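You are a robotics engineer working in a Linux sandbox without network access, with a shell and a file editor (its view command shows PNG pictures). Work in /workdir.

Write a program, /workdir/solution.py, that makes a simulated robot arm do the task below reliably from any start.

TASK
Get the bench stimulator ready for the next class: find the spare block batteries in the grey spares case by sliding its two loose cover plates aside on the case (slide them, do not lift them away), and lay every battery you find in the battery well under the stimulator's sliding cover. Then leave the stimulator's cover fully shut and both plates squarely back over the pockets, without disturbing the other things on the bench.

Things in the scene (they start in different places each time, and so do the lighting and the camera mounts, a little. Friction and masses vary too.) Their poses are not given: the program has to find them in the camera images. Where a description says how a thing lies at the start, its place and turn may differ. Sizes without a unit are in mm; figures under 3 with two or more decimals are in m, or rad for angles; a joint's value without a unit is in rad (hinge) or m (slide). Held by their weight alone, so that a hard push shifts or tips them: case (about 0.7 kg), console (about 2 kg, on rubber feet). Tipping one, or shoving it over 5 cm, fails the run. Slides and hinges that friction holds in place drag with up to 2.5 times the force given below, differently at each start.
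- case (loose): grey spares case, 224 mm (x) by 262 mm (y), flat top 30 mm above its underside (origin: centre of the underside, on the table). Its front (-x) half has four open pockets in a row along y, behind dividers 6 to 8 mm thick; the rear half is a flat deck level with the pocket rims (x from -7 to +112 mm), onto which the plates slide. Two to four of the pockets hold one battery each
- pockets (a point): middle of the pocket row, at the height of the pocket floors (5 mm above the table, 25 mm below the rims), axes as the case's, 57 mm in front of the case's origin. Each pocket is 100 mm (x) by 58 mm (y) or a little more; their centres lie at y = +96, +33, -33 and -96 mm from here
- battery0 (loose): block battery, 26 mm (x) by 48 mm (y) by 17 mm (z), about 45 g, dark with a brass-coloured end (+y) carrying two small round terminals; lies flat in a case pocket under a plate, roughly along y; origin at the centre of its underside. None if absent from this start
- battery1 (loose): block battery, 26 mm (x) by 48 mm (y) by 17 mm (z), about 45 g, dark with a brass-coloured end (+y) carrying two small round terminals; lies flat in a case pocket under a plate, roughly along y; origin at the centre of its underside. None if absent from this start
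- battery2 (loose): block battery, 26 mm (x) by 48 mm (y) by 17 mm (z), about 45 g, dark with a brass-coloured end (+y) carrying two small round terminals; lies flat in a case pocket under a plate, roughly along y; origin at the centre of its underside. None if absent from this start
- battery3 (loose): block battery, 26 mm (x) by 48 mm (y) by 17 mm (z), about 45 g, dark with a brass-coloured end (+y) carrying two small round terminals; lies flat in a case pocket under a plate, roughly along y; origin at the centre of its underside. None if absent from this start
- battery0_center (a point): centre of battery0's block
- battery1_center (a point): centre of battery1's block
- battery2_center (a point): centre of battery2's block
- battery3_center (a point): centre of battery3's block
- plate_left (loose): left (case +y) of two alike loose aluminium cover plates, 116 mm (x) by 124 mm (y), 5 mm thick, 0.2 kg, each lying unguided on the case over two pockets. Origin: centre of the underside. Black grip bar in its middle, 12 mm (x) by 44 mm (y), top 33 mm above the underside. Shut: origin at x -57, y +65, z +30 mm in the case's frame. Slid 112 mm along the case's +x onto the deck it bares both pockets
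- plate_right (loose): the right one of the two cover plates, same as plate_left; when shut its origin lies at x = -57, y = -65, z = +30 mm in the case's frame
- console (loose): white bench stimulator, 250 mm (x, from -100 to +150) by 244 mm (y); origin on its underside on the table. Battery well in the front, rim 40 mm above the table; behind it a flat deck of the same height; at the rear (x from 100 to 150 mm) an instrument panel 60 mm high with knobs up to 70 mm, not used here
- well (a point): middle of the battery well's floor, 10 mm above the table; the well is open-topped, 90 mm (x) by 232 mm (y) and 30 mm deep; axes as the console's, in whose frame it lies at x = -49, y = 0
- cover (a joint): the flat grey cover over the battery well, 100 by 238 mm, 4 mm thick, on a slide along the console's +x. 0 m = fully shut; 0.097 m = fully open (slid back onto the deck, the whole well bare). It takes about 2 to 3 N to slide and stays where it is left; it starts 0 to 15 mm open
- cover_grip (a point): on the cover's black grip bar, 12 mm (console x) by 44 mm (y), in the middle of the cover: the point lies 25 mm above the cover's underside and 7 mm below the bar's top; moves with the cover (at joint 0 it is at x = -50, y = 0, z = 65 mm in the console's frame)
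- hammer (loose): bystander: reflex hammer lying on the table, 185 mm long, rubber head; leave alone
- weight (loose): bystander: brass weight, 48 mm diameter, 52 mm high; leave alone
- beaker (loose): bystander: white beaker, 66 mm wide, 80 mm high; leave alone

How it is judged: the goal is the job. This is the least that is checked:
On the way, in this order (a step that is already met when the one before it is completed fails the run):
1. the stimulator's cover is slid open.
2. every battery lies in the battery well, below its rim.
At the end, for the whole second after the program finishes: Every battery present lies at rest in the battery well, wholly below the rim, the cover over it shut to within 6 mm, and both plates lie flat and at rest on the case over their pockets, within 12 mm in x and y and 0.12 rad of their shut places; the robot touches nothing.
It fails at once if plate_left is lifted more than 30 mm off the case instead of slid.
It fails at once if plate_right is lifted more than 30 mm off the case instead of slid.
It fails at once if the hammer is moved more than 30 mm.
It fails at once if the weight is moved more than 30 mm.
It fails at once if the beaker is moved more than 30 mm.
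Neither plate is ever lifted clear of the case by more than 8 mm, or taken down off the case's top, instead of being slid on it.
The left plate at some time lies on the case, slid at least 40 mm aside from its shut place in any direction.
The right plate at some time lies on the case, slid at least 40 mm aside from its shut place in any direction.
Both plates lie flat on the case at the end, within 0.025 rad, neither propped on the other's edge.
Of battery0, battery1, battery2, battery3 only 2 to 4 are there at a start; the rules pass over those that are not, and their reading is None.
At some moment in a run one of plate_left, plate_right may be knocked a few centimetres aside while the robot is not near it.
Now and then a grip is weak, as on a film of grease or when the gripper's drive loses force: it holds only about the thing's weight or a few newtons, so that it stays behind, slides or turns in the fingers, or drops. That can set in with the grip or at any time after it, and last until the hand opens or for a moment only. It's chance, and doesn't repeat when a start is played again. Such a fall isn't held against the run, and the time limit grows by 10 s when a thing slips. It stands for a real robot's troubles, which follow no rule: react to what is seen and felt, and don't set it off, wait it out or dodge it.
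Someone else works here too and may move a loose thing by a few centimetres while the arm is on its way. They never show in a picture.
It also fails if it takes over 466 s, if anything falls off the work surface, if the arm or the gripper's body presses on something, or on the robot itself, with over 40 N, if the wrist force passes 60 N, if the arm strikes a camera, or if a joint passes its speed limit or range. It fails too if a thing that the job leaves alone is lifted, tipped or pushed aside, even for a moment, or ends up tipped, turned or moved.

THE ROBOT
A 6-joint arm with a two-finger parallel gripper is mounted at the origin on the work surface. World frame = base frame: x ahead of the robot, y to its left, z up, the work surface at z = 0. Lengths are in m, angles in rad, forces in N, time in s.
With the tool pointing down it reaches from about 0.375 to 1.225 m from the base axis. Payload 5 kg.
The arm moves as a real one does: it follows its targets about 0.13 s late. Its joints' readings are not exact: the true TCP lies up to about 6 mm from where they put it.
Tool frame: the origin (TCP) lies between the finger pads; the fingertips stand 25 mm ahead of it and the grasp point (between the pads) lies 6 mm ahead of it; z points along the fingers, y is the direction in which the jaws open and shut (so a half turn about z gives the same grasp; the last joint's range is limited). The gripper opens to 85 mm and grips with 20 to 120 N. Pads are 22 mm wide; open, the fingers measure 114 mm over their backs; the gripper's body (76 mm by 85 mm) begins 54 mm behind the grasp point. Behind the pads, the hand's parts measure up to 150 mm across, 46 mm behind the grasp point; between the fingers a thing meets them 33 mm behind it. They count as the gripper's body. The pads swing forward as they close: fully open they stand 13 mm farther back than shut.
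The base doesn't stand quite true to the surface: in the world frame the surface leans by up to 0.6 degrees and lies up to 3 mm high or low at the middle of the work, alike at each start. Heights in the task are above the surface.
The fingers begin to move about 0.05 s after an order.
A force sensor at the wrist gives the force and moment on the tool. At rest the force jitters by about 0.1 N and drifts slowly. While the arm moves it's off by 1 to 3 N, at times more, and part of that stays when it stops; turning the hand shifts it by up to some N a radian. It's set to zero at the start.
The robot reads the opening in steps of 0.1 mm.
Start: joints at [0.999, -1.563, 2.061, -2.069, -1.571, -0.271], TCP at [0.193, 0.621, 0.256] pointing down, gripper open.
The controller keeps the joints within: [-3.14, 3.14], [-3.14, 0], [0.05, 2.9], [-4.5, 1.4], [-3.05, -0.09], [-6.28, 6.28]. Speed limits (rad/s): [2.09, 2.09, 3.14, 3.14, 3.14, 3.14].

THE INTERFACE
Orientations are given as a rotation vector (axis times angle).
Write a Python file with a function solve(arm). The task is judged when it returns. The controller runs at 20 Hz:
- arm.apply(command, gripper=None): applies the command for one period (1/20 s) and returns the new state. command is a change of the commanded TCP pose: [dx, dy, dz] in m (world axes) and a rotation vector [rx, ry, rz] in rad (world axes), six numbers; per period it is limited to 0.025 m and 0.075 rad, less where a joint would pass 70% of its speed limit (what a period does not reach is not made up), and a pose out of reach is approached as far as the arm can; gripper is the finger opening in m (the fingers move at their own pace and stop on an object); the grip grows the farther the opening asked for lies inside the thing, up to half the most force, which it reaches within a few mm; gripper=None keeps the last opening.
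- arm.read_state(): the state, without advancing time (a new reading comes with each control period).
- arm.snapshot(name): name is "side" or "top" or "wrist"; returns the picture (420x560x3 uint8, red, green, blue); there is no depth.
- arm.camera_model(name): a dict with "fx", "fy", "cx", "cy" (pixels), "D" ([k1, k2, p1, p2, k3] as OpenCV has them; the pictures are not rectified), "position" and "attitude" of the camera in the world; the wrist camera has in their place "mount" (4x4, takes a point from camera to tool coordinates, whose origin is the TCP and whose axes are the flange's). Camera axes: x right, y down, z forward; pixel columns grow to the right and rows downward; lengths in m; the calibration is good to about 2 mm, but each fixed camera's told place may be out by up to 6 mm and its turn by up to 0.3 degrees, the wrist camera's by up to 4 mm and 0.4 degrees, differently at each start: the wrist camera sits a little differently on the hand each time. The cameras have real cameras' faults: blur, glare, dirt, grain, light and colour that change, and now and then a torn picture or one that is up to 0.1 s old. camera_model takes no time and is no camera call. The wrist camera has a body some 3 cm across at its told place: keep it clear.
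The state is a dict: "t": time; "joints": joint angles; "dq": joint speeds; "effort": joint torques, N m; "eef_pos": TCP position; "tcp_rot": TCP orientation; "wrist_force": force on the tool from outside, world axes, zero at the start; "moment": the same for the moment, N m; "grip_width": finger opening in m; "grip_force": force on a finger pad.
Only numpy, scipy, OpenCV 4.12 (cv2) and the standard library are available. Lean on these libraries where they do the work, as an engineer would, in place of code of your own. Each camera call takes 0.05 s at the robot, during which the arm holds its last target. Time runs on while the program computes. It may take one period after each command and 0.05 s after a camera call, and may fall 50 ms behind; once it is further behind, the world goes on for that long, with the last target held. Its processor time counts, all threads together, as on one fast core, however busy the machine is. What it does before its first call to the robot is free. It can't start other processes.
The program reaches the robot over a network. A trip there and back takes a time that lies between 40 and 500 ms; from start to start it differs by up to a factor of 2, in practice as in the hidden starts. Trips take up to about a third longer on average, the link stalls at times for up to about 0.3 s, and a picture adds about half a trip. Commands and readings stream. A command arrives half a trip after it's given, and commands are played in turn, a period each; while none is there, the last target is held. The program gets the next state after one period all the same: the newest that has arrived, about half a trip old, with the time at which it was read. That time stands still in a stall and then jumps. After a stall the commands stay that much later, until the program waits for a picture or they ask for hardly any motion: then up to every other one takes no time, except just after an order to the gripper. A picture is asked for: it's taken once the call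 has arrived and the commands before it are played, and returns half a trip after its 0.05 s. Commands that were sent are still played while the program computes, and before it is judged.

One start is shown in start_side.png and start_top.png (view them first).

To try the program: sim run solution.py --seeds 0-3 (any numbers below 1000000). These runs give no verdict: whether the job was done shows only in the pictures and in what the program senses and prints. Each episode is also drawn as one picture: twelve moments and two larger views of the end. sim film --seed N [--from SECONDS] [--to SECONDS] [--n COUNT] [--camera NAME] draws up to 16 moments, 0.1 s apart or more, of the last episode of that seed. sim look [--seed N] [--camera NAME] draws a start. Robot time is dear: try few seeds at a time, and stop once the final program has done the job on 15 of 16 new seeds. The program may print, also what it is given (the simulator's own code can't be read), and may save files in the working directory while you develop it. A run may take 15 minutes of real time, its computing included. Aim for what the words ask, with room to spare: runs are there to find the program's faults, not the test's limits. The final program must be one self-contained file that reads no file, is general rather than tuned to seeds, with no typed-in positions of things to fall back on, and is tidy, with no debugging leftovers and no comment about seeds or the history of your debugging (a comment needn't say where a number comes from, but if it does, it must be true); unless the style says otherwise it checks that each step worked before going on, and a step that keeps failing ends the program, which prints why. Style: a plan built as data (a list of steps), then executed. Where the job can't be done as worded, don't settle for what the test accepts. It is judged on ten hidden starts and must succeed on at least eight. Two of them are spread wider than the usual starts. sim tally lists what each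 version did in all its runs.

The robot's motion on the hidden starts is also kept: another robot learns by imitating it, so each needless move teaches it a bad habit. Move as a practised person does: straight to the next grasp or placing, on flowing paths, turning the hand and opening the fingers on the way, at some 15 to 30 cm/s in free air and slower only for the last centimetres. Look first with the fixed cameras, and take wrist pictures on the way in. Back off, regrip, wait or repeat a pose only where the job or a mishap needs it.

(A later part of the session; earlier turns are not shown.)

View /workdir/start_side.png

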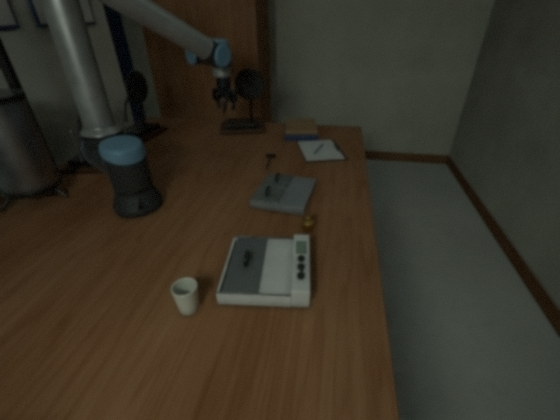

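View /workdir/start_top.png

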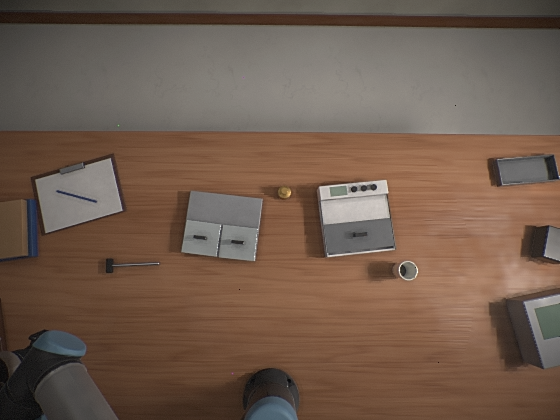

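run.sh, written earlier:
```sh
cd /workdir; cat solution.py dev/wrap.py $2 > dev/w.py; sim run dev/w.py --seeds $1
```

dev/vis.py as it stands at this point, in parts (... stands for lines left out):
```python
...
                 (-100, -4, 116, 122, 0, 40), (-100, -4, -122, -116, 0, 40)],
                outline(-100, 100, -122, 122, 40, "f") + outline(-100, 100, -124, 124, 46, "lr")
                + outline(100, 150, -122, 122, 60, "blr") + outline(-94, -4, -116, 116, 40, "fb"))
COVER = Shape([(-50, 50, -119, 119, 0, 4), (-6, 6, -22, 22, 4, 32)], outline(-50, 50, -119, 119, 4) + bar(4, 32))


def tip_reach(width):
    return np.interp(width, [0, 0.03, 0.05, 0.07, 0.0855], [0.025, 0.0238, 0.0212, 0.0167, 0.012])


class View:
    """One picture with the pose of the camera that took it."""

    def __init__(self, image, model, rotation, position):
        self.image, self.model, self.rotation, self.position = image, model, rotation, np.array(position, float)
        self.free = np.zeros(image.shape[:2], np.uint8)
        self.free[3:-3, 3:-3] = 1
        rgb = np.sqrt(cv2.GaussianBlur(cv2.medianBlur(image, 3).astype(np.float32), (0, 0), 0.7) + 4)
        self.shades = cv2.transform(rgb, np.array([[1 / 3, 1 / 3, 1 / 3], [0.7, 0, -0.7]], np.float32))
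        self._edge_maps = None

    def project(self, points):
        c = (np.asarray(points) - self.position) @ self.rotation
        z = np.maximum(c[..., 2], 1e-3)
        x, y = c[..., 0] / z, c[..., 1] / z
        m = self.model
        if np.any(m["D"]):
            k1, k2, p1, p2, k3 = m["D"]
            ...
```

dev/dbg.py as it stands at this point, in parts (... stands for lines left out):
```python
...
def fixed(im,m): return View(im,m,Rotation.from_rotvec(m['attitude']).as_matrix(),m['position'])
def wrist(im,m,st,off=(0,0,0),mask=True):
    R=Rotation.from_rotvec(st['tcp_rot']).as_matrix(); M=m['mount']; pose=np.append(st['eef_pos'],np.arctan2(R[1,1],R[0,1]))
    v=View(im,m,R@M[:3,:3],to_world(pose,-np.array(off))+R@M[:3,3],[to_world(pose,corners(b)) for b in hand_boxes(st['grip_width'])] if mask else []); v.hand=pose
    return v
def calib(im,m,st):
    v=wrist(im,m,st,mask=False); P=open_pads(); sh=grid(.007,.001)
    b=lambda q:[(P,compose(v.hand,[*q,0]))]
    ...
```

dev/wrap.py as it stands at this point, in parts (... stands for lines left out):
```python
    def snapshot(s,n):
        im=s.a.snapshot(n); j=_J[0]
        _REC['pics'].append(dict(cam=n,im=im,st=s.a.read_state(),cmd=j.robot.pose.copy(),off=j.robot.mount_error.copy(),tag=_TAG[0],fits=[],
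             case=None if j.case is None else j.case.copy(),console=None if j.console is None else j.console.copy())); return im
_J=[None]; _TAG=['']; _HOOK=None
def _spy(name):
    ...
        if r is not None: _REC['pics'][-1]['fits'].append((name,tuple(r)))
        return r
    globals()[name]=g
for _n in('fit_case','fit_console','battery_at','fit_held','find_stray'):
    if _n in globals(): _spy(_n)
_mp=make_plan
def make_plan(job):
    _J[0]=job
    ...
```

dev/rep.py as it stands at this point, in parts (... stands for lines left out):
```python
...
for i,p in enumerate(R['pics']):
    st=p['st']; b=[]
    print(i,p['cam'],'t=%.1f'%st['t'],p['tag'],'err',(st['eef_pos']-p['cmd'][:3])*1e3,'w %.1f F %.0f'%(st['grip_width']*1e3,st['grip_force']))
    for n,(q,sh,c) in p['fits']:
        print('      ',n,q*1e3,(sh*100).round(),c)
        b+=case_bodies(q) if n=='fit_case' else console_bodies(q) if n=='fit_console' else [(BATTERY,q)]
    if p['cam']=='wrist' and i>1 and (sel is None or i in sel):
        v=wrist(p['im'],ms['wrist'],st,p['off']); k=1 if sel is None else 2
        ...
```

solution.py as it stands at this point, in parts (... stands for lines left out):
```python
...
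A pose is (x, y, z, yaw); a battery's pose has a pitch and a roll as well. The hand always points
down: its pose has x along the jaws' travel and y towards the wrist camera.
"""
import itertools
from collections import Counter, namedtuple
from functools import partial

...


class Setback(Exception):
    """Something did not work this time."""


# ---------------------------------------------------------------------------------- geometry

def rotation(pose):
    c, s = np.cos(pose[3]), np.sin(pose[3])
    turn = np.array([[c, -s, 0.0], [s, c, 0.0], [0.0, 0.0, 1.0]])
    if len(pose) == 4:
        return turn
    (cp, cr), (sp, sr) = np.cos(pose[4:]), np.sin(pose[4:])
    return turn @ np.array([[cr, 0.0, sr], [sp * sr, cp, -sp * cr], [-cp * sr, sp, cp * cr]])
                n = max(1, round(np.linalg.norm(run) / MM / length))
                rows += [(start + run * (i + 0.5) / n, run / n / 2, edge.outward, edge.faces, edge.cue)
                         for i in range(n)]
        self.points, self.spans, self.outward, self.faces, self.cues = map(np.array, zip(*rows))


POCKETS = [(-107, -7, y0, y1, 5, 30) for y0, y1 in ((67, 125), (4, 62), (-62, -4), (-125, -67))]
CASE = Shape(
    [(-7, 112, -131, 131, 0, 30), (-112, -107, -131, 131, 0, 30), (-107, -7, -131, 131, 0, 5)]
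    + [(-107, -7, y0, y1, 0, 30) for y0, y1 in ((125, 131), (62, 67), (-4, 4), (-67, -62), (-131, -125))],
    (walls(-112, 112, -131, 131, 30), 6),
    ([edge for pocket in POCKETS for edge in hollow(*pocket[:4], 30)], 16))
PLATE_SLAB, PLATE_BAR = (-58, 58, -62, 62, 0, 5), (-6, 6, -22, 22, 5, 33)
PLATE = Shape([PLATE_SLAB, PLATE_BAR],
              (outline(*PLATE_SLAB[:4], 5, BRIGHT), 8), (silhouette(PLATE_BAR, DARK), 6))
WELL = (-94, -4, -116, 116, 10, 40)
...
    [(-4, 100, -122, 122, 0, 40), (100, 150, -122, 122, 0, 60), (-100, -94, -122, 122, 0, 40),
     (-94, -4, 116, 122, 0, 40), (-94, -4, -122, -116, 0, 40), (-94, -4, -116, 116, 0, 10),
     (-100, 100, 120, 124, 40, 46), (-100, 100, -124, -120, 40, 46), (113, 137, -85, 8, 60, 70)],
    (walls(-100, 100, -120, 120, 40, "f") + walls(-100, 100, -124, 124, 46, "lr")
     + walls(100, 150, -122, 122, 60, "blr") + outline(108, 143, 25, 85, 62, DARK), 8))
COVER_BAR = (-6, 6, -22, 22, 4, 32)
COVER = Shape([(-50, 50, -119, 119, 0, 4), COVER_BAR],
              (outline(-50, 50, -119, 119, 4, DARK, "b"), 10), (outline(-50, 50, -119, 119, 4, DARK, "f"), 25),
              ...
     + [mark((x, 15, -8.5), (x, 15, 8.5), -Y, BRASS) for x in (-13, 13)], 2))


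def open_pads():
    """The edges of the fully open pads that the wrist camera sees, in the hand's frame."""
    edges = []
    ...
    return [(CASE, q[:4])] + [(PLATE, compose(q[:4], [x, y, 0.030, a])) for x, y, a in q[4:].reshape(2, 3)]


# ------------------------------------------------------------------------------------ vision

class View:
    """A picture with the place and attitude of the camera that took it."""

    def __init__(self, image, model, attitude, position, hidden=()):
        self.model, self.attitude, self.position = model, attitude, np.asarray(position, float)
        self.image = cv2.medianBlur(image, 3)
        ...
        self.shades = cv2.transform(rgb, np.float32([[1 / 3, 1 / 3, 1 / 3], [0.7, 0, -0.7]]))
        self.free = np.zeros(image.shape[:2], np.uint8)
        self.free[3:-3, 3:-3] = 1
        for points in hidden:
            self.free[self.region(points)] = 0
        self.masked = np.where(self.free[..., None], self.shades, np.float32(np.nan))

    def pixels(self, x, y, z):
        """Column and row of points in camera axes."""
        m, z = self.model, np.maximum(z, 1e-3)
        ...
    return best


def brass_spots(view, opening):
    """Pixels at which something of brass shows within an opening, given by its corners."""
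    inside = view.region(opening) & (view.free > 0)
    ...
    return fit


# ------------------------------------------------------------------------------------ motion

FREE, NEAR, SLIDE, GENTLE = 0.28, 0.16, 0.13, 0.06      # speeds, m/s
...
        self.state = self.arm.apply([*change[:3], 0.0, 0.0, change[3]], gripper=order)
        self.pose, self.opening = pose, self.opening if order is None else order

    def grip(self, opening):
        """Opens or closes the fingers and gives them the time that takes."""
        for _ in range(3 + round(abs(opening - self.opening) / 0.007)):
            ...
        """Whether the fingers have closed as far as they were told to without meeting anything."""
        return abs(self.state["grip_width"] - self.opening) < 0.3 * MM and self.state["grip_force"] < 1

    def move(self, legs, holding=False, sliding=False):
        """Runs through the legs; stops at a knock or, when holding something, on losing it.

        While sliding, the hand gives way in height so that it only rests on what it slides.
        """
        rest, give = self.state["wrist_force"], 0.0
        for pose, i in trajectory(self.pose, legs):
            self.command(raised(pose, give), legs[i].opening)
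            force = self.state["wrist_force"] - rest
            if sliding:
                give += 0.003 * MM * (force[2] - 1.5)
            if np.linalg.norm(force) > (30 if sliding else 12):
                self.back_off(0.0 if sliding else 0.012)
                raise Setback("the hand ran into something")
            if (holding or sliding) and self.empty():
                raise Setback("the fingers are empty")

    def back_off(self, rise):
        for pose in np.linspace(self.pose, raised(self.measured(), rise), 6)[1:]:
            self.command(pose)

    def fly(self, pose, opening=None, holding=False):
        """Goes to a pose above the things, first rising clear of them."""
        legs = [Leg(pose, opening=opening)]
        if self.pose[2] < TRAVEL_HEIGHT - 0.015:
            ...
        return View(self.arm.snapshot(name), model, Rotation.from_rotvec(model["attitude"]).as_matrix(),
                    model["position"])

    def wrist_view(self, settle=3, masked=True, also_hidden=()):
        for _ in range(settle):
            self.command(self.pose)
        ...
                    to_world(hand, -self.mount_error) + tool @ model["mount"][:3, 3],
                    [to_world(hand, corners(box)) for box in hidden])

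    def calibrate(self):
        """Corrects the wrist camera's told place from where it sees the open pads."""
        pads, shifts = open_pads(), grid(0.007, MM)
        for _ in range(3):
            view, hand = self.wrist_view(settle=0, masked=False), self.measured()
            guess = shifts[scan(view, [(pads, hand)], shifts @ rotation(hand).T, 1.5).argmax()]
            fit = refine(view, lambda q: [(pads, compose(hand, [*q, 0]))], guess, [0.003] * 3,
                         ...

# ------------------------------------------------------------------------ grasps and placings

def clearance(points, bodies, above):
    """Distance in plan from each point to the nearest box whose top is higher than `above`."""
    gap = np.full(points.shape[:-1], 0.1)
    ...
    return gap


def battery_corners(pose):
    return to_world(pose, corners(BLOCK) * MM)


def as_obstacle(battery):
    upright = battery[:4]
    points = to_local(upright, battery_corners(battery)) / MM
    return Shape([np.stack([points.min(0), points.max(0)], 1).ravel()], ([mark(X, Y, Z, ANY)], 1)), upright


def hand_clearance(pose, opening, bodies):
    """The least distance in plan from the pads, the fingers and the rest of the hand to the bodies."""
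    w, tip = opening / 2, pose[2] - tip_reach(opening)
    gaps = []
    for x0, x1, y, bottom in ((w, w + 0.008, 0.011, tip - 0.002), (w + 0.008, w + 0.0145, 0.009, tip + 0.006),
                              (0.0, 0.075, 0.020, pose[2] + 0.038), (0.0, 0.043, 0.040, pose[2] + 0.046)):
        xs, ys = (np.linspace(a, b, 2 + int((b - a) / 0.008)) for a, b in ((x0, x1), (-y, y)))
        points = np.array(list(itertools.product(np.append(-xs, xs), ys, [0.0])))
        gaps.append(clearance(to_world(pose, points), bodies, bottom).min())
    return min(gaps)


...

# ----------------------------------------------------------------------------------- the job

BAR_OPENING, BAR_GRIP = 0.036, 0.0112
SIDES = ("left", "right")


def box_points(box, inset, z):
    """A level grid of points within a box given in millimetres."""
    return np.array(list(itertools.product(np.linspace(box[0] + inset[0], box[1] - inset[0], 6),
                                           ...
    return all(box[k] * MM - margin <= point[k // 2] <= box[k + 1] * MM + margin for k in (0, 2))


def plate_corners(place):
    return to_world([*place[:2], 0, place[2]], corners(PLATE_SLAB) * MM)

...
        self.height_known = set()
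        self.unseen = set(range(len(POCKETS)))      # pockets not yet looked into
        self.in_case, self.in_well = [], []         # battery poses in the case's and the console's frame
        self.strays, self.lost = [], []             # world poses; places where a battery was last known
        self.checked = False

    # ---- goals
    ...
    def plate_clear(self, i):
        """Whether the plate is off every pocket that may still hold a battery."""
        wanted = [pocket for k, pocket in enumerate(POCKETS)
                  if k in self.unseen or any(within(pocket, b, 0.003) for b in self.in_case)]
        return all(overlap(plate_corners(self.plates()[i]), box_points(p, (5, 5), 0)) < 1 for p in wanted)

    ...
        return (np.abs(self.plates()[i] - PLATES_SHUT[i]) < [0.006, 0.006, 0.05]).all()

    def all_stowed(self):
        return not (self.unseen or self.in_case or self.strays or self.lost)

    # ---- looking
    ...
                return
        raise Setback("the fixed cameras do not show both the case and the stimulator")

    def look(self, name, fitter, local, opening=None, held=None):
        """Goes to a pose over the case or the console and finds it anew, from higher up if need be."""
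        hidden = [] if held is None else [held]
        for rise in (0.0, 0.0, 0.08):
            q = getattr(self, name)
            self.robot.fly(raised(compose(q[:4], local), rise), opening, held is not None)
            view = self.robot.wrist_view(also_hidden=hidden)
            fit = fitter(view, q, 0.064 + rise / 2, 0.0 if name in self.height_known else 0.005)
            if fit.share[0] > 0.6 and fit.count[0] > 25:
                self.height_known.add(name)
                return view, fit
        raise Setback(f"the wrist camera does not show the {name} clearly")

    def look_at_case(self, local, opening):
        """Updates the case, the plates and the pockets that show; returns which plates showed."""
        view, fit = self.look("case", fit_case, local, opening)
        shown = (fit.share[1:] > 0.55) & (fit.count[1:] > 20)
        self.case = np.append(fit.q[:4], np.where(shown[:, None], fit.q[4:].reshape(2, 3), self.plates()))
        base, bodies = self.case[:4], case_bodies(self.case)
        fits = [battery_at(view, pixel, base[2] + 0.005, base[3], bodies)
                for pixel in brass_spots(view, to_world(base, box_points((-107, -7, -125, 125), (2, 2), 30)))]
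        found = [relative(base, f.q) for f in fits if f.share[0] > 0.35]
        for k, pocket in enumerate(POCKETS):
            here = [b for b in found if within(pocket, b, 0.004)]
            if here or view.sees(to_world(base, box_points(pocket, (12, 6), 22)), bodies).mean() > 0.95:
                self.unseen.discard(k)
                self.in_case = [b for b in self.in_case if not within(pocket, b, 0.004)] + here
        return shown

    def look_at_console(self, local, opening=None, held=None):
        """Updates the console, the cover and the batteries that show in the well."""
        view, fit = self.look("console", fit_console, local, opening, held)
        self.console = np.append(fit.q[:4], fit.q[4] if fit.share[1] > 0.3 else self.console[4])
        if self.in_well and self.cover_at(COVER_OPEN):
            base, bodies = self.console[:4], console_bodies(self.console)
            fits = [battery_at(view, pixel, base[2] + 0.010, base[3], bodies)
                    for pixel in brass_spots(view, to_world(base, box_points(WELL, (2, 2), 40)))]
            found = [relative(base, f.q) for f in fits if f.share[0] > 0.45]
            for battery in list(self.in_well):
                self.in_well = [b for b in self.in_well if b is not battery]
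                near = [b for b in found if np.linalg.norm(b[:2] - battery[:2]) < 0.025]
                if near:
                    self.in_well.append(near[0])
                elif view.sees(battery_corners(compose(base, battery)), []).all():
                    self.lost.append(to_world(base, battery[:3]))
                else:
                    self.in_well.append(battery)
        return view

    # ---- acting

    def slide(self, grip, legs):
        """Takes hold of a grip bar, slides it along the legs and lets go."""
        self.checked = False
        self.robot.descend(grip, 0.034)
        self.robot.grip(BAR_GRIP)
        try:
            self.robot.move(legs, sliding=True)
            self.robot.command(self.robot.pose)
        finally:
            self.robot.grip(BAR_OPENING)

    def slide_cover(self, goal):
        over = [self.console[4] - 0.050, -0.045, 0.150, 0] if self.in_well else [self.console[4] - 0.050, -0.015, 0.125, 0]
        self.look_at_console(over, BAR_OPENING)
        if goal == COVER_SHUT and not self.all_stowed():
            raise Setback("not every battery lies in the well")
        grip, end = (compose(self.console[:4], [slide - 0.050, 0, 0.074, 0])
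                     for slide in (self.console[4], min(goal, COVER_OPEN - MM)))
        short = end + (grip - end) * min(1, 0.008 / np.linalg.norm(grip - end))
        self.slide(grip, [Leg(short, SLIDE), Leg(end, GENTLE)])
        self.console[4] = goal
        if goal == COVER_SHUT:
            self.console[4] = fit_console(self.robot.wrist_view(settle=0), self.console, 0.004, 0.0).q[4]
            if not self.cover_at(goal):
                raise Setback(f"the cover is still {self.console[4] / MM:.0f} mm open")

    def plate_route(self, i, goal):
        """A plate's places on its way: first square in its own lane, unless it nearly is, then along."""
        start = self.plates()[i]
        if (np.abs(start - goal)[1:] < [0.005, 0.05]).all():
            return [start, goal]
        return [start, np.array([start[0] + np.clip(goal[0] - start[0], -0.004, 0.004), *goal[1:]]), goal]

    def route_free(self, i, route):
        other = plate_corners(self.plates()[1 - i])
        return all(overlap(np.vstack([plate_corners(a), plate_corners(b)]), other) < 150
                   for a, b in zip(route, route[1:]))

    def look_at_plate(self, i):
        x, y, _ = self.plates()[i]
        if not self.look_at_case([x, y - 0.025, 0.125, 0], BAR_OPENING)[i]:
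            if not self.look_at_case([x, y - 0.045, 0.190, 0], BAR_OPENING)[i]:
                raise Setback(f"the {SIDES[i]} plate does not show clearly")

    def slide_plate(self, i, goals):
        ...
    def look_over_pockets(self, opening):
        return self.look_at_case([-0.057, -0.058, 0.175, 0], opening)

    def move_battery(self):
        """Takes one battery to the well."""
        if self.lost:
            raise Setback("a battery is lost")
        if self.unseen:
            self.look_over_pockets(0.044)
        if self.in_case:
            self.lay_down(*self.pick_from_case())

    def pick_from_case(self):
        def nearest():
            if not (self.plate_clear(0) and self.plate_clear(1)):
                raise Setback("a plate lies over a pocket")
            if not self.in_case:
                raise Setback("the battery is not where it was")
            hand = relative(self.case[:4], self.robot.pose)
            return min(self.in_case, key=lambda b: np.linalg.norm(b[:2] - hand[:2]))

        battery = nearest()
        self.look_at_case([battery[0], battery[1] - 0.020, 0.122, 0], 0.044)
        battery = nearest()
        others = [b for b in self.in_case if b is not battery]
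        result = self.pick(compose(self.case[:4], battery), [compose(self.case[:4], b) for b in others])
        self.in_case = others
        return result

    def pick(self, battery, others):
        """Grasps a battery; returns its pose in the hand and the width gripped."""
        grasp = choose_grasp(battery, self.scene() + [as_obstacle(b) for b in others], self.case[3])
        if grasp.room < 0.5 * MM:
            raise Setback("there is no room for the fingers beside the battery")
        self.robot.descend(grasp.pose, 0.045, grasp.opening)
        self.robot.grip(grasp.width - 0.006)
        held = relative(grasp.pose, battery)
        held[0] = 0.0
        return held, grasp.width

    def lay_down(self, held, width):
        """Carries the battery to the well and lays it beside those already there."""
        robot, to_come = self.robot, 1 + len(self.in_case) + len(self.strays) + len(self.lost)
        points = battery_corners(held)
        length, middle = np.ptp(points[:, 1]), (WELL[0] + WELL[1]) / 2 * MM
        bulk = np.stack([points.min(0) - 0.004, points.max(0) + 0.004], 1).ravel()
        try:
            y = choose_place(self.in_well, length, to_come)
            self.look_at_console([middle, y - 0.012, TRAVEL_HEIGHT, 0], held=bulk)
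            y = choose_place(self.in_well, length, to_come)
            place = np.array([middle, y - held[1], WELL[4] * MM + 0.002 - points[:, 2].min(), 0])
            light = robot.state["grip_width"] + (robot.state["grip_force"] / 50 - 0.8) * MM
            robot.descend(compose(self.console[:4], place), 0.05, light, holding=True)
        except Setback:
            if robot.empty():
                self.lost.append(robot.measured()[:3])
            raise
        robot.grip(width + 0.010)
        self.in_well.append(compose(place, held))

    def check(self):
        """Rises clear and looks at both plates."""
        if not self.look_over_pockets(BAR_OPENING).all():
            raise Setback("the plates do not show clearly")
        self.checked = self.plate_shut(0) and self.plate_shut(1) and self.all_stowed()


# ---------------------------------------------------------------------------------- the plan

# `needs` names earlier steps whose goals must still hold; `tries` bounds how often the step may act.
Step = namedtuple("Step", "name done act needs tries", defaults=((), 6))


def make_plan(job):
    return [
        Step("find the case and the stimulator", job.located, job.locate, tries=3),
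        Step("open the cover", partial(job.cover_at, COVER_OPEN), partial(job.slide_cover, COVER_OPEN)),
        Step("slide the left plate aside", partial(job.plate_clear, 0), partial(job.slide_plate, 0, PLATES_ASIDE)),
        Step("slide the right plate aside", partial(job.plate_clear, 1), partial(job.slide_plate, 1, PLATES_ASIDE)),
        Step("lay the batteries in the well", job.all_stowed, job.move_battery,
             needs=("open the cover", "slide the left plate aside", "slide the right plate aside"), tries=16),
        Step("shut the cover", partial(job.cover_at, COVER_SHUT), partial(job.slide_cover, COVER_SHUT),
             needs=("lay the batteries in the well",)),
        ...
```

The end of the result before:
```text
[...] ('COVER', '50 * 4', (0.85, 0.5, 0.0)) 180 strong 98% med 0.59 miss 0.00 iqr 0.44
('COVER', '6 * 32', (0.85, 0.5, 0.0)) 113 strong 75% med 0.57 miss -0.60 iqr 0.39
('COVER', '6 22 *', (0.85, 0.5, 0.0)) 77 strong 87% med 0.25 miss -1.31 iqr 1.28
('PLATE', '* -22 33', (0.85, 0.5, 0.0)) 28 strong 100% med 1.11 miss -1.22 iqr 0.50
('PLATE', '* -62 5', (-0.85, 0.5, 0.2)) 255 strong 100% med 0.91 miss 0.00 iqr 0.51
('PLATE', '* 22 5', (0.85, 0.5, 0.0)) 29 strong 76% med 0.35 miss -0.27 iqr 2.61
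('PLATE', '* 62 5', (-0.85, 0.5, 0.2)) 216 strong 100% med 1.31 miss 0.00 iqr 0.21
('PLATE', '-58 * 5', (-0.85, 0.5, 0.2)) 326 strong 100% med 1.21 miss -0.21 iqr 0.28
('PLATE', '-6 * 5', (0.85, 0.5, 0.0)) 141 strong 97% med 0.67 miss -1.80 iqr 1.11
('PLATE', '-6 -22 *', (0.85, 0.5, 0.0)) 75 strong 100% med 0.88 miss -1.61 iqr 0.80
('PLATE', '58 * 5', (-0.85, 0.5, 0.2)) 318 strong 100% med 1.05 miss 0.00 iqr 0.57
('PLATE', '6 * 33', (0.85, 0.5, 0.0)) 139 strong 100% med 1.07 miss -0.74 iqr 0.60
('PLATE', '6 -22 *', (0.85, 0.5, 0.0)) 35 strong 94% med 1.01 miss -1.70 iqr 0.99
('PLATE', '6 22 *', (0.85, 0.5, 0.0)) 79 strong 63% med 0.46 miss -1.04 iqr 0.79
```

```bash
cd /workdir; python3 - <<'E'
s=open('solution.py').read()
def between(a,b,new):
    global s
    i=s.index(a); j=s.index(b,i) if b else len(s)
    s=s[:i]+new+s[j:]
def rep(a,b):
    global s
    assert a in s,a
    s=s.replace(a,b)
rep("((67, 125), (4, 62), (-62, -4), (-125, -67))","((66, 125), (4, 61), (-61, -4), (-125, -66))")
rep("((125, 131), (62, 67), (-4, 4), (-67, -62), (-131, -125))","((125, 131), (61, 66), (-4, 4), (-66, -61), (-131, -125))")
between("PLATE_SLAB, PLATE_BAR","WELL =",'''PLATE_SLAB = (-58, 58, -62, 62, 0, 5)
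PLATE = Shape([PLATE_SLAB, (-6, 6, -22, 22, 5, 33)],
              (outline(*PLATE_SLAB[:4], 5, BRIGHT), 8), (silhouette((-5.2, 5.2, -21, 21, 5, 33), DARK), 6))
''')
rep("walls(-100, 100, -124, 124, 46","walls(-100, 100, -123.5, 123.5, 46"); rep("outline(108, 143,","outline(108, 144,")
between("COVER_BAR =","def open_pads",'''COVER = Shape([(-50, 50, -119, 119, 0, 4), (-6, 6, -22, 22, 4, 32)],
              (outline(-50, 50, -119, 119, 4, DARK, "b"), 10), (outline(-50, 50, -119, 119, 4, DARK, "f"), 25),
              (silhouette((-5.2, 5.2, -21, 21, 4, 32), DARK), 4))
BLOCK, BAND_START = (-13, 13, -24, 24, -8.5, 8.5), 14.3
BATTERY = Shape(
    [(-12.7, 12.7, -23, 23, -8.3, 8.3)],
    (silhouette((-12.7, 12.7, -23, BAND_START, -8.3, 8.3), GLOSSY, without=Y), 5),
    (silhouette((-12.7, 12.7, BAND_START, 23, -8.3, 8.3), BRASS, without=-Y), 4),
    ([mark((-12.7, BAND_START, z), (12.7, BAND_START, z), -Y, BRASS) for z in (-8.3, 8.3)], 2),
    ([mark((x, BAND_START, -8.3), (x, BAND_START, 8.3), -Y, BRASS) for x in (-12.7, 12.7)], 3))


def battery_corners(pose):
    return to_world(pose, corners(BLOCK) * MM)


def as_obstacle(battery):
    """The upright box round a battery, as a body."""
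    points = to_local(battery[:4], battery_corners(battery)) / MM
    return Shape([np.stack([points.min(0), points.max(0)], 1).ravel()]), battery[:4]


''')
rep("        self.points, self.spans, self.outward, self.faces, self.cues = map(np.array, zip(*rows))","        if rows:\n            self.points, self.spans, self.outward, self.faces, self.cues = map(np.array, zip(*rows))")
between("def battery_corners(pose):\n    return to_world(pose, corners(BLOCK) * MM)\n\n\ndef as_obstacle(battery):\n    upright","def hand_clearance","")
between("def clearance(","def hand_clearance","")
rep("# ------------------------------------------------------------------------------------ vision",'''def plan_gaps(points, bodies):
    """For each point its distance in plan to each box (negative inside), and the boxes' heights."""
    gaps = []
    for shape, pose in bodies:
        p = to_local(pose, points)[..., None, :2]
        gaps.append(np.maximum(shape.boxes[:, [0, 2]] - p, p - shape.boxes[:, [1, 3]]).max(-1))
    return np.concatenate(gaps, -1), np.concatenate([shape.boxes[:, 5] + pose[2] for shape, pose in bodies])


def box_points(box, inset, z, n=6):
    """A level grid of points within a box given in millimetres."""
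    return np.array(list(itertools.product(np.linspace(box[0] + inset[0], box[1] - inset[0], n),
                                           np.linspace(box[2] + inset[1], box[3] - inset[1], n), [z]))) * MM


def within(box, point, margin=0.0):
    return all(box[k] * MM - margin <= point[k // 2] <= box[k + 1] * MM + margin for k in (0, 2))


# ------------------------------------------------------------------------------------ vision''')
i=s.rindex("def box_points"); j=s.index("def plate_corners"); s=s[:i]+s[j:]
rep("        gaps.append(clearance(to_world(pose, points), bodies, bottom).min())\n    return min(gaps)","        gaps, tops = plan_gaps(to_world(pose, points), bodies)\n        room = gaps[:, tops > bottom].min(initial=room)\n    return room")
rep("    gaps = []\n    for x0, x1, y, bottom","    room = np.inf\n    for x0, x1, y, bottom")

between("def brass_spots","# ------------------------------------------------------------------------------------ motion",'''def blobs(strength, threshold):
    """Middles of the patches above a threshold, strongest first."""
    n, labels, stats, middles = cv2.connectedComponentsWithStats(np.uint8(strength > threshold))
    large = [i for i in range(1, n) if stats[i, cv2.CC_STAT_AREA] >= 25]
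    return [middles[i] for i in sorted(large, key=lambda i: -strength[labels == i].max())]


def brass_within(view, opening):
    """Pixels where brass shows against the grey or white inside of an opening, given by its corners."""
    inside = view.region(opening) & (view.free > 0)
    if inside.sum() < 100:
        return []
    warmth = cv2.GaussianBlur(view.shades[..., 1], (0, 0), 1.2)
    warmth = (warmth - np.median(warmth[inside])) * inside
    return blobs(warmth, max(0.6, 0.35 * warmth.max()))[:6]


def brass_anywhere(view):
    """Pixels where something small is yellower than what is round it, be that wood or grey."""
    rgb = np.sqrt(cv2.GaussianBlur(view.image.astype(np.float32), (0, 0), 1.5) + 4)
    yellow = cv2.morphologyEx(rgb @ np.float32([-0.2, 1, -0.8]), cv2.MORPH_TOPHAT, np.ones((25, 25))) * view.free
    return blobs(yellow, max(0.35, 0.3 * yellow.max()))[:8]


# A battery as seen: its pose, the contrast along its edges (0 to 1) and the share of them found.
Sighting = namedtuple("Sighting", "pose score share")
LEVEL = [0.004, 0.004, 0.0004, 0.12, 0.002, 0.002]      # how far a pose's six numbers may be off
LEANING = [0.004, 0.004, 0.004, 0.12, 0.2, 0.2]


def fit_battery(view, guesses, shifts, spread, blockers):
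    """Refines the best of the guessed poses, each tried with all the shifts."""
    scores = np.array([scan(view, [(BATTERY, pose)], shifts, 1.4, blockers) for pose in guesses])
    i, j = np.unravel_index(scores.argmax(), scores.shape)
    fit = refine(view, lambda q: [(BATTERY, q)], guesses[i] + np.pad(shifts[j], (0, 3)), spread, blockers,
                 widths=(2, 1.5, 1.5))
    return Sighting(fit.q, scan(view, [(BATTERY, fit.q)], np.zeros((1, 3)), 1.4, blockers)[0], fit.share[0])


def battery_on(view, pixel, floor, attitudes, spread, scene):
    """The battery, in one of the attitudes (yaw, pitch, roll) on a floor, whose brass end is at the pixel."""
    guesses = []
    for attitude in attitudes:
        pose = np.array([0, 0, 0, *attitude])
        band, height = to_world(pose, 0.019 * Y), floor - battery_corners(pose)[:, 2].min()
        pose[:3] = *(view.at_height(pixel, height + band[2] + 0.006) - band)[:2], height
        guesses.append(pose)
    return fit_battery(view, guesses, grid(0.006, 0.0012), spread, scene)


def fallen_battery(view, pixel, scene, bench):
    """The battery at a brass spot, lying any way round on whatever is there, or leaning on it."""
    yaws = np.arange(-np.pi, np.pi, np.pi / 18)
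    level = [(yaw, 0, roll) for yaw in yaws for roll in (0, np.pi / 2)]
    level += [(yaw, pitch, 0) for yaw in yaws[::2] for pitch in (-np.pi / 2, np.pi / 2)]
    leaning = [(yaw, *tilt) for yaw in yaws for tilt in ((0.5, 0), (-0.5, 0), (0, 0.7), (0, -0.7))]

    def heights(points):
        gaps, tops = plan_gaps(points, scene)
        return np.where(gaps < 0, tops, bench).max(-1)

    floors = [bench, *plan_gaps(np.zeros(3), scene)[1]]
    best = Sighting(None, 0.0, 0.0)
    for floor in np.array(floors)[np.unique(np.round(floors, 3), return_index=True)[1]]:
        if not np.isclose(heights(view.at_height(pixel, floor + 0.015) + grid(0.04, 0.004)), floor, atol=MM).any():
            continue
        for attitudes, spread, doubt in ((level, LEVEL, 0.0), (leaning, LEANING, 0.05)):
            seen = battery_on(view, pixel, floor, attitudes, spread, scene)
            body = to_world(seen.pose, np.vstack([box_points(BLOCK, (3, 3), z, 9) for z in (-6, 6)]))
            clear = (body[:, 2] - heights(body)).min()
            if -0.002 < clear < 0.0065 and seen.score - doubt > best.score:
                best = seen._replace(score=seen.score - doubt)
    return best


def held_battery(view, hand, held):
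    """The battery's pose in the hand, where it may have slid down or swung round between the pads."""
    opening = np.ptp(battery_corners(held)[:, 0]) / MM
    pads = [(Shape([(s * opening / 2, s * opening / 2 + 7 * s)[::s] + (-11, 11, -23, 14) for s in (-1, 1)]), hand)]
    down = np.arange(-0.016, 0.003, 0.001)[:, None] * Z

    def swung(angle):
        turn = Rotation.from_rotvec(angle * X) * Rotation.from_matrix(rotation(held))
        return compose(hand, [*held[:3], *turn.as_euler("ZXY")])

    still = fit_battery(view, [swung(0.0)], down[-5:], [0.001, 0.002, 0.001, 0.03, 0.03, 0.02], pads)
    slid = fit_battery(view, [swung(a) for a in np.arange(-1.2, 1.21, 0.1)], down,
                       [0.001, 0.003, 0.003, 0.03, 0.15, 0.02], pads)
    slipped = slid.score > still.score + 0.05
    return relative(hand, (slid if slipped else still).pose), slipped


''')
between("    def grip(self","    def empty",'''    def grip(self, opening, meeting=0.0):
        """Once the arm has caught up, opens the fingers or closes them on a thing `meeting` wide."""
        for _ in range(2):
            self.command(self.pose)
        for _ in range(2 + round(abs(max(opening, meeting) - self.opening) / 0.007)):
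            self.command(self.pose, opening)

''')
between("    def move(self","    def fly",'''    def move(self, legs, holding=False, sliding=False):
        """Runs through the legs; stops at a knock or, when holding something, on losing it.

        While sliding, the hand gives way in height so that it only rests on what it slides.
        """
        rest, give = self.state["wrist_force"], 0.0
        for pose, i in trajectory(self.pose, legs):
            stride = pose - self.pose
            self.command(raised(pose, give), legs[i].opening)
            force = self.state["wrist_force"] - rest
            if sliding:
                give += 0.002 * MM * (force[2] - 1.5)
            if np.linalg.norm(force) > (32 if sliding else 14 if stride[2] < 0 else 25):
                for back in np.linspace(self.pose, raised(self.measured(), 0.0 if sliding else 0.012), 7)[1:]:
                    self.command(back)
                raise Setback("the hand ran into something")
            if (holding or sliding) and self.empty():
                where = self.measured()
                for share in (0.8, 0.6, 0.4, 0.2):
                    self.command(self.pose + share * stride * [1, 1, stride[2] > 0, 1])
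                raise Dropped(where)

''')
rep('''    """Something did not work this time."""
''','''    """Something did not work this time."""


class Dropped(Setback):
    """The fingers turned out to be empty when the hand was at `where`."""

    def __init__(self, where):
        super().__init__("the fingers lost their hold")
        self.where = where
''')
between("    def wrist_view","    def calibrate",'''    def photograph(self, settle=3):
        """A wrist picture with the arm at rest, as a function that hides given boxes of the hand in it."""
        for _ in range(settle):
            self.command(self.pose)
        image, self.state = self.arm.snapshot("wrist"), self.arm.read_state()
        model, hand = self.cameras["wrist"], self.measured()
        tool = Rotation.from_rotvec(self.state["tcp_rot"]).as_matrix()
        return View(image, model, tool @ model["mount"][:3, :3],
                    to_world(hand, -self.mount_error) + tool @ model["mount"][:3, 3])

    def wrist_view(self, settle=3, held=None):
        """A wrist picture with the hand, and the battery it holds, blanked out."""
        view, hand = self.photograph(settle), self.measured()
        boxes = [corners(box) for box in hand_boxes(self.state["grip_width"])]
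        if held is not None:
            boxes.append(np.vstack([battery_corners(held) + d for d in corners((-3, 3, -4, 4, -6, 2)) * MM]))
        return view.blanking([to_world(hand, points) for points in boxes])

''')
rep('"""A wrist picture with the arm at rest, as a function that hides given boxes of the hand in it."""','"""A wrist picture, taken once the arm has had `settle` periods to come to rest."""')
rep("self.wrist_view(settle=0, masked=False)","self.photograph(settle=0)")
rep(", position, hidden=()):",", position):")
between("        for points in hidden:","    def pixels",'''        self.masked, self.whole = self.shades, self

    def blanking(self, things):
        """The same view with things, each given by its corners, left out."""
        view = copy.copy(self)
        view.free = self.free * ~np.any([self.region(points) for points in things], axis=0)
        view.masked = np.where(view.free[..., None], self.shades, np.float32(np.nan))
        return view

''')
rep("import itertools\n","import copy\nimport itertools\n")

rep('''        self.strays, self.lost = [], []             # world poses; places where a battery was last known
''','''        self.stray = None                           # world pose of a battery that fell elsewhere
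        self.lost = []                              # places where a missing battery was last known
''')
rep("self.in_case or self.strays or self.lost)","self.in_case or self.lost or self.stray is not None)")
between("    def look(self","    # ---- acting",'''    def look(self, name, fitter, local, opening=None, held=None):
        """Goes to a pose over the case or the console and finds it anew, from higher up if need be."""
        for rise in (0.0, 0.0, 0.08):
            q = getattr(self, name)
            self.robot.fly(raised(compose(q[:4], local), rise), opening, held is not None)
            view = self.robot.wrist_view(held=held)
            fit = fitter(view, q, 0.064 + rise / 2, 0.0 if name in self.height_known else 0.005)
            if fit.share[0] > 0.6 and fit.count[0] > 25:
                self.height_known.add(name)
                return view, fit
        raise Setback(f"the wrist camera does not show the {name} clearly")

    def batteries_within(self, view, base, box, known):
        """Poses, in the frame `base`, of the batteries that show within an open box."""
        scene, found = self.scene(), []
        for pixel in brass_within(view, to_world(base, box_points(box, (2, 2), box[5]))):
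            spot_at = to_local(base, view.at_height(pixel, base[2] + box[4] * MM + 0.015))
            lie = min(known, key=lambda b: np.linalg.norm(to_world(b, 0.019 * Y) - spot_at), default=np.zeros(6))
            attitudes = [(base[3] + yaw, 0, 0) for yaw in np.arange(-0.4, 0.41, 0.1)]
            if abs(lie[3]) > 0.4 or abs(lie[5]) > 0.4:
                attitudes += [(base[3] + lie[3] + turn, 0, lie[5]) for turn in (-0.1, 0, 0.1)]
            seen = battery_on(view, pixel, base[2] + box[4] * MM, attitudes, LEVEL, scene)
            if seen.share < 0.6:
                below = [as_obstacle(compose(base, b)) for b in found]
                seen = max(seen, fallen_battery(view, pixel, scene + below, base[2]),
                           key=lambda s: s.score + 0.06 * (s is seen))
            pose = relative(base, seen.pose)
            if seen.share > 0.4 and all(np.linalg.norm(pose[:3] - b[:3]) > 0.015 for b in found):
                found.append(pose)
        return found

    def look_at_case(self, local, opening):
        """Updates the case, the plates and the pockets that show; returns which plates showed."""
        view, fit = self.look("case", fit_case, local, opening)
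        shown = (fit.share[1:] > 0.55) & (fit.count[1:] > 20)
        self.case = np.append(fit.q[:4], np.where(shown[:, None], fit.q[4:].reshape(2, 3), self.plates()))
        base, bodies = self.case[:4], case_bodies(self.case)
        found = self.batteries_within(view, base, POCKET_ROW, self.in_case)
        for k, pocket in enumerate(POCKETS):
            here = [b for b in found if pocket_of(b) == k]
            if here or view.sees(to_world(base, box_points(pocket, (20, 6), 22)), bodies).mean() > 0.95:
                self.unseen.discard(k)
                self.in_case = [b for b in self.in_case if pocket_of(b) != k] + here
        return shown

    def look_at_console(self, local, opening=None, held=None):
        """Updates the console, the cover and the batteries that show in the well."""
        view, fit = self.look("console", fit_console, local, opening, held)
        self.console = np.append(fit.q[:4], fit.q[4] if fit.share[1] > 0.3 else self.console[4])
        if self.in_well and self.cover_at(COVER_OPEN):
            base = self.console[:4]
            found = self.batteries_within(view, base, WELL, self.in_well)
            for battery in self.in_well[:]:
                near = [b for b in found if np.linalg.norm(b[:2] - battery[:2]) < 0.022]
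                if near and lies_in_well(near[0]):
                    battery[:] = near[0]
                elif held is None and view.sees(battery_corners(compose(base, battery)), []).all():
                    self.in_well = [b for b in self.in_well if b is not battery]
                    self.lost.append(to_world(base, battery[:3]))
        return view

    def fallen_in(self, view):
        """The pose of a battery in the picture that is none of those known, or None."""
        known = [compose(self.case[:4], b) for b in self.in_case] + [compose(self.console[:4], b) for b in self.in_well]
        scene, best = self.scene() + [as_obstacle(b) for b in known], Sighting(None, 0.0, 0.0)
        bands = [view.project(to_world(b, [0, 0.019, 0]) + 0.006 * Z) for b in known]
        for pixel in brass_anywhere(view):
            if all(np.linalg.norm(pixel - band) > 10 for band in bands):
                seen = fallen_battery(view, pixel, scene, (self.case[2] + self.console[2]) / 2)
                if seen.share > 0.6 and seen.score > best.score:
                    best = seen
        return best.pose

    def find_lost(self):
        """Looks for a missing battery: where it was lost, then round about."""
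        x, y = self.lost[0][:2]
        for dx, dy, z in ((0, -0.04, 0.18), (0, 0.08, 0.24), (0, -0.18, 0.24), (0.1, -0.06, 0.24), (-0.06, -0.06, 0.3)):
            self.robot.fly(np.array([x + dx, y + dy, z, self.case[3]]), 0.044)
            battery = self.fallen_in(self.robot.wrist_view())
            if battery is not None:
                break
        else:
            raise Setback("a battery that fell is nowhere to be seen")
        del self.lost[0]
        in_case, in_well = relative(self.case[:4], battery), relative(self.console[:4], battery)
        room = sum(map(places, free_stretches(self.in_well + [in_well])))
        if lies_in_well(in_well) and room >= len(self.in_case) + len(self.lost):
            self.in_well.append(in_well)
        elif within(POCKET_ROW, to_world(in_case, 0.019 * Y), -0.002) and in_case[2] < 0.02:
            self.in_case.append(in_case)
        else:
            self.stray = battery

''')
rep("CASE = Shape(","POCKET_ROW = (-107, -7, -125, 125, 5, 30)\nCASE = Shape(")
rep("if k in self.unseen or any(within(pocket, b, 0.003) for b in self.in_case)]","if k in self.unseen or k in map(pocket_of, self.in_case)]")
rep("def plate_corners",'''def pocket_of(battery):
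    return int(np.argmin([abs((pocket[2] + pocket[3]) / 2 * MM - battery[1]) for pocket in POCKETS]))


def lies_in_well(battery):
    return within(WELL, battery) and battery_corners(battery)[:, 2].max() < (WELL[5] - 2) * MM


def plate_corners''')
between("    def slide(self","    def plate_route",'''    def slide(self, grip, legs):
        """Takes hold of a grip bar, slides it along the legs and lets go."""
        self.checked = False
        self.robot.descend(grip, 0.034)
        self.robot.grip(BAR_GRIP)
        try:
            self.robot.move(legs, sliding=True)
        finally:
            self.robot.grip(BAR_OPENING)

    def slide_cover(self, goal):
        """Slides the cover; before shutting it, looks from where the whole well shows."""
        aside, height = (-0.045, 0.150) if goal == COVER_SHUT else (-0.015, 0.125)
        self.look_at_console([self.console[4] - 0.050, aside, height, 0], BAR_OPENING)
        if goal == COVER_SHUT and not self.all_stowed():
            raise Setback("not every battery lies in the well")
        grip, end = (compose(self.console[:4], [slide - 0.050, 0, 0.074, 0])
                     for slide in (self.console[4], goal - 1.5 * MM))
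        short = end + (grip - end) * min(1, 0.008 / np.linalg.norm(grip - end))
        self.slide(grip, [Leg(short, SLIDE), Leg(end, GENTLE)])
        self.console[4] = goal
        if goal == COVER_SHUT:
            self.console[4] = fit_console(self.robot.wrist_view(settle=0), self.console, 0.004, 0.0).q[4]
            if not self.cover_at(goal):
                raise Setback(f"the cover is still {self.console[4] / MM:.0f} mm open")

''')
between("    def move_battery","    def check(",'''    def move_battery(self):
        """Takes one battery to the well, a fallen one first."""
        if self.stray is not None:
            self.lay_down(*self.pick_stray())
        elif self.lost:
            self.find_lost()
        else:
            if self.unseen:
                self.look_over_pockets(0.044)
            if self.in_case:
                self.lay_down(*self.pick_from_case())

    def nearest_in_case(self):
        if not (self.plate_clear(0) and self.plate_clear(1)):
            raise Setback("a plate lies over a pocket")
        hand = relative(self.case[:4], self.robot.pose)
        return min(self.in_case, key=lambda b: np.linalg.norm(b[:2] - hand[:2] - [0, 0.02]), default=None)

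    def pick_from_case(self):
        expected = self.nearest_in_case()
        self.look_at_case([expected[0], expected[1] - 0.020, 0.122, 0], 0.044)
        battery = self.nearest_in_case()
        if battery is None or pocket_of(battery) != pocket_of(expected):
            raise Setback("the battery is not where it was")
        others = [b for b in self.in_case if b is not battery]
        result = self.pick(compose(self.case[:4], battery), [compose(self.case[:4], b) for b in others])
        self.in_case = others
        return result

    def pick_stray(self):
        others = [compose(self.case[:4], b) for b in self.in_case] + [compose(self.console[:4], b) for b in self.in_well]
        over = choose_grasp(self.stray, self.scene(), self.case[3]).pose
        over[2] = max(TRAVEL_HEIGHT + 0.005, over[2] + 0.07)
        self.robot.fly(compose(over, [0, -0.020, 0, 0]), 0.044)
        battery = self.fallen_in(self.robot.wrist_view())
        if battery is None:
            self.lost.append(self.stray[:3])
            self.stray = None
            raise Setback("the fallen battery is not where it was")
        self.stray = battery
        result = self.pick(battery, others)
        self.stray = None
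        return result

    def pick(self, battery, others):
        """Grasps a battery; returns its pose in the hand and the width gripped."""
        grasp = choose_grasp(battery, self.scene() + [as_obstacle(b) for b in others], self.robot.pose[3])
        if grasp.room < 0.5 * MM:
            raise Setback("there is no room for the fingers beside the battery")
        self.robot.descend(grasp.pose, 0.045, grasp.opening)
        self.robot.grip(BATTERY_GRIP, meeting=grasp.width - 0.007)
        held = relative(grasp.pose, battery)
        held[0] = 0.0
        return held, grasp.width

    def lay_down(self, held, width):
        """Carries the battery to the well and lays it beside those already there."""
        robot, to_come = self.robot, 1 + len(self.in_case) + len(self.lost)
        middle = (WELL[0] + WELL[1]) / 2 * MM
        try:
            y = choose_place(self.in_well, np.ptp(battery_corners(held)[:, 1]), to_come)
            view = self.look_at_console([middle, y - 0.012, TRAVEL_HEIGHT, 0], held=held)
            if robot.empty():
                raise Dropped(robot.pose)
            held, slipped = held_battery(view.whole, robot.measured(), held)
            points = battery_corners(held)
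            y = choose_place(self.in_well, np.ptp(points[:, 1]), to_come)
            drop = 0.004 if slipped else 0.002
            place = np.array([middle, y - held[1], WELL[4] * MM + drop - points[:, 2].min(), 0])
            light = max(width - 0.0008, robot.state["grip_width"] - 0.0008) if abs(robot.state["grip_width"] - width) < 0.003 else None
            robot.descend(compose(self.console[:4], place), 0.05, light, holding=True)
        except Dropped as dropped:
            self.lost.append(dropped.where[:3])
            raise
        robot.grip(width + 0.010, meeting=0.0)
        self.in_well.append(compose(place, held))

''')
rep("BAR_OPENING, BAR_GRIP = 0.036, 0.0112","BAR_OPENING, BAR_GRIP, BATTERY_GRIP = 0.036, 0.0112, 0.012")
rep("        self.robot.grip(BAR_GRIP)","        self.robot.grip(BAR_GRIP, meeting=0.007)")
rep("abs(max(opening, meeting) - self.opening)","abs((meeting or opening) - self.opening)")
open('solution.py','w').write(s)
d=open('dev/dbg.py').read()
d=d.replace(""",[to_world(pose,corners(b)) for b in hand_boxes(st['grip_width'])] if mask else []); v.hand=pose
""","""); v.hand=pose
    if mask: v=v.blanking([to_world(pose,corners(b)) for b in hand_boxes(st['grip_width'])])
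""")
open('dev/dbg.py','w').write(d)
w=open('dev/wrap.py').read()
w=w.replace("('fit_case','fit_console','battery_at','fit_held','find_stray')","('fit_case','fit_console','held_battery','fallen_battery')")
w=w.replace("_mp=make_plan","""_bo=battery_on
def battery_on(view,pixel,floor,att,*a):
    r=_bo(view,pixel,floor,att,*a)
    if len(att)<20: _REC['pics'][-1]['fits'].append(('battery_at',tuple(r)))
    return r
_mp=make_plan""")
w=w.replace("case=None if","known=([compose(j.case[:4],b) for b in j.in_case]+[compose(j.console[:4],b) for b in j.in_well]),case=None if")
open('dev/wrap.py','w').write(w)
r=open('dev/rep.py').read()
r=r.replace("""    for n,(q,sh,c) in p['fits']:
        print('      ',n,q*1e3,(sh*100).round(),c)
""","""    for n,res in p['fits']:
        q=res[0]
        if q is None: print('      ',n,None); continue
        print('      ',n,q*1e3,*[x if np.asarray(x).dtype.kind in 'ib' else np.round(np.array(x)*100) for x in res[1:]])
        if n=='held_battery': q=compose(p['cmd'],q)
""")
open('dev/rep.py','w').write(r)
E
mkdir -p data/old; mv data/r_* data/old; bash dev/run.sh 6-8
```

```text
seed 6: stopped at 103.71 s: the force at the wrist passed 60 N (103.71 s, 13.68 s of it while the program computed)
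  peaks (forces smoothed over 0.04 s; joint_speed as a share of its limit): {'wrist_N': 67.11, 'joint_speed': 0.37}; upsets: ['plate_left knocked at 22.6 s']
  printed:
    Setback in 'lay the batteries in the well': the hand ran into something.
    Setback in 'shut the cover': not every battery lies in the well.
    Setback in 'shut the cover': not every battery lies in the well.
    Setback in 'shut the cover': not every battery lies in the well.
    Setback in 'shut the cover': not every battery lies in the well.
    Setback in 'shut the cover': not every battery lies in the well.
seed 7: ran (100.31 s, 5.48 s of it while the program computed)
  peaks (forces smoothed over 0.04 s; joint_speed as a share of its limit): {'wrist_N': 13.05, 'joint_speed': 0.24}; upsets: ['plate_left knocked at 30.2 s']
  printed:
    Setback in 'lay the batteries in the well': a plate lies over a pocket.
    The right plate is in the way and goes first.
    Setback in 'shut the cover': the cover is still 77 mm open.
    Done: 4 batteries in the well, the cover and both plates shut.
    key 4164695 cover 1.6308360396749302 plates [-1.7  1.   4.9 -0.9  1.2  5.4]
    well [[-50.0, 81.0, 18.0, 11.0], [-50.0, 27.0, 18.0, 1.0], [-51.0, -29.0, 18.0, 56.0], [-51.0, -84.0, 18.0, 48.0]]
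seed 8: ran (52.19 s, 1.51 s of it while the program computed)
  peaks (forces smoothed over 0.04 s; joint_speed as a share of its limit): {'wrist_N': 26.29, 'joint_speed': 0.4}; upsets: ['console was moved 16 mm at 4.6 s', 'plate_right knocked at 25.7 s']
  printed:
    Setback in 'open the cover': the fingers lost their hold.
    Setback in 'open the cover': the fingers lost their hold.
    Setback in 'open the cover': the fingers lost their hold.
    Setback in 'open the cover': the fingers lost their hold.
    Setback in 'open the cover': the hand ran into something.
    Stopped: could not open the cover: the hand ran into something.
    key 4516222 cover 37.500526076357055 plates [114.6   1.1  -2.  117.3  21.5  19.3]
    well [[-49.0, 84.0, 21.0, 8.0], [-49.0, 28.0, 21.0, 3.0]]
seed 6 drawn, picture: /workdir/pics/film_10_6.png
seed 7 drawn, picture: /workdir/pics/film_10_7.png
seed 8 drawn, picture: /workdir/pics/film_10_8.png
3 run
```

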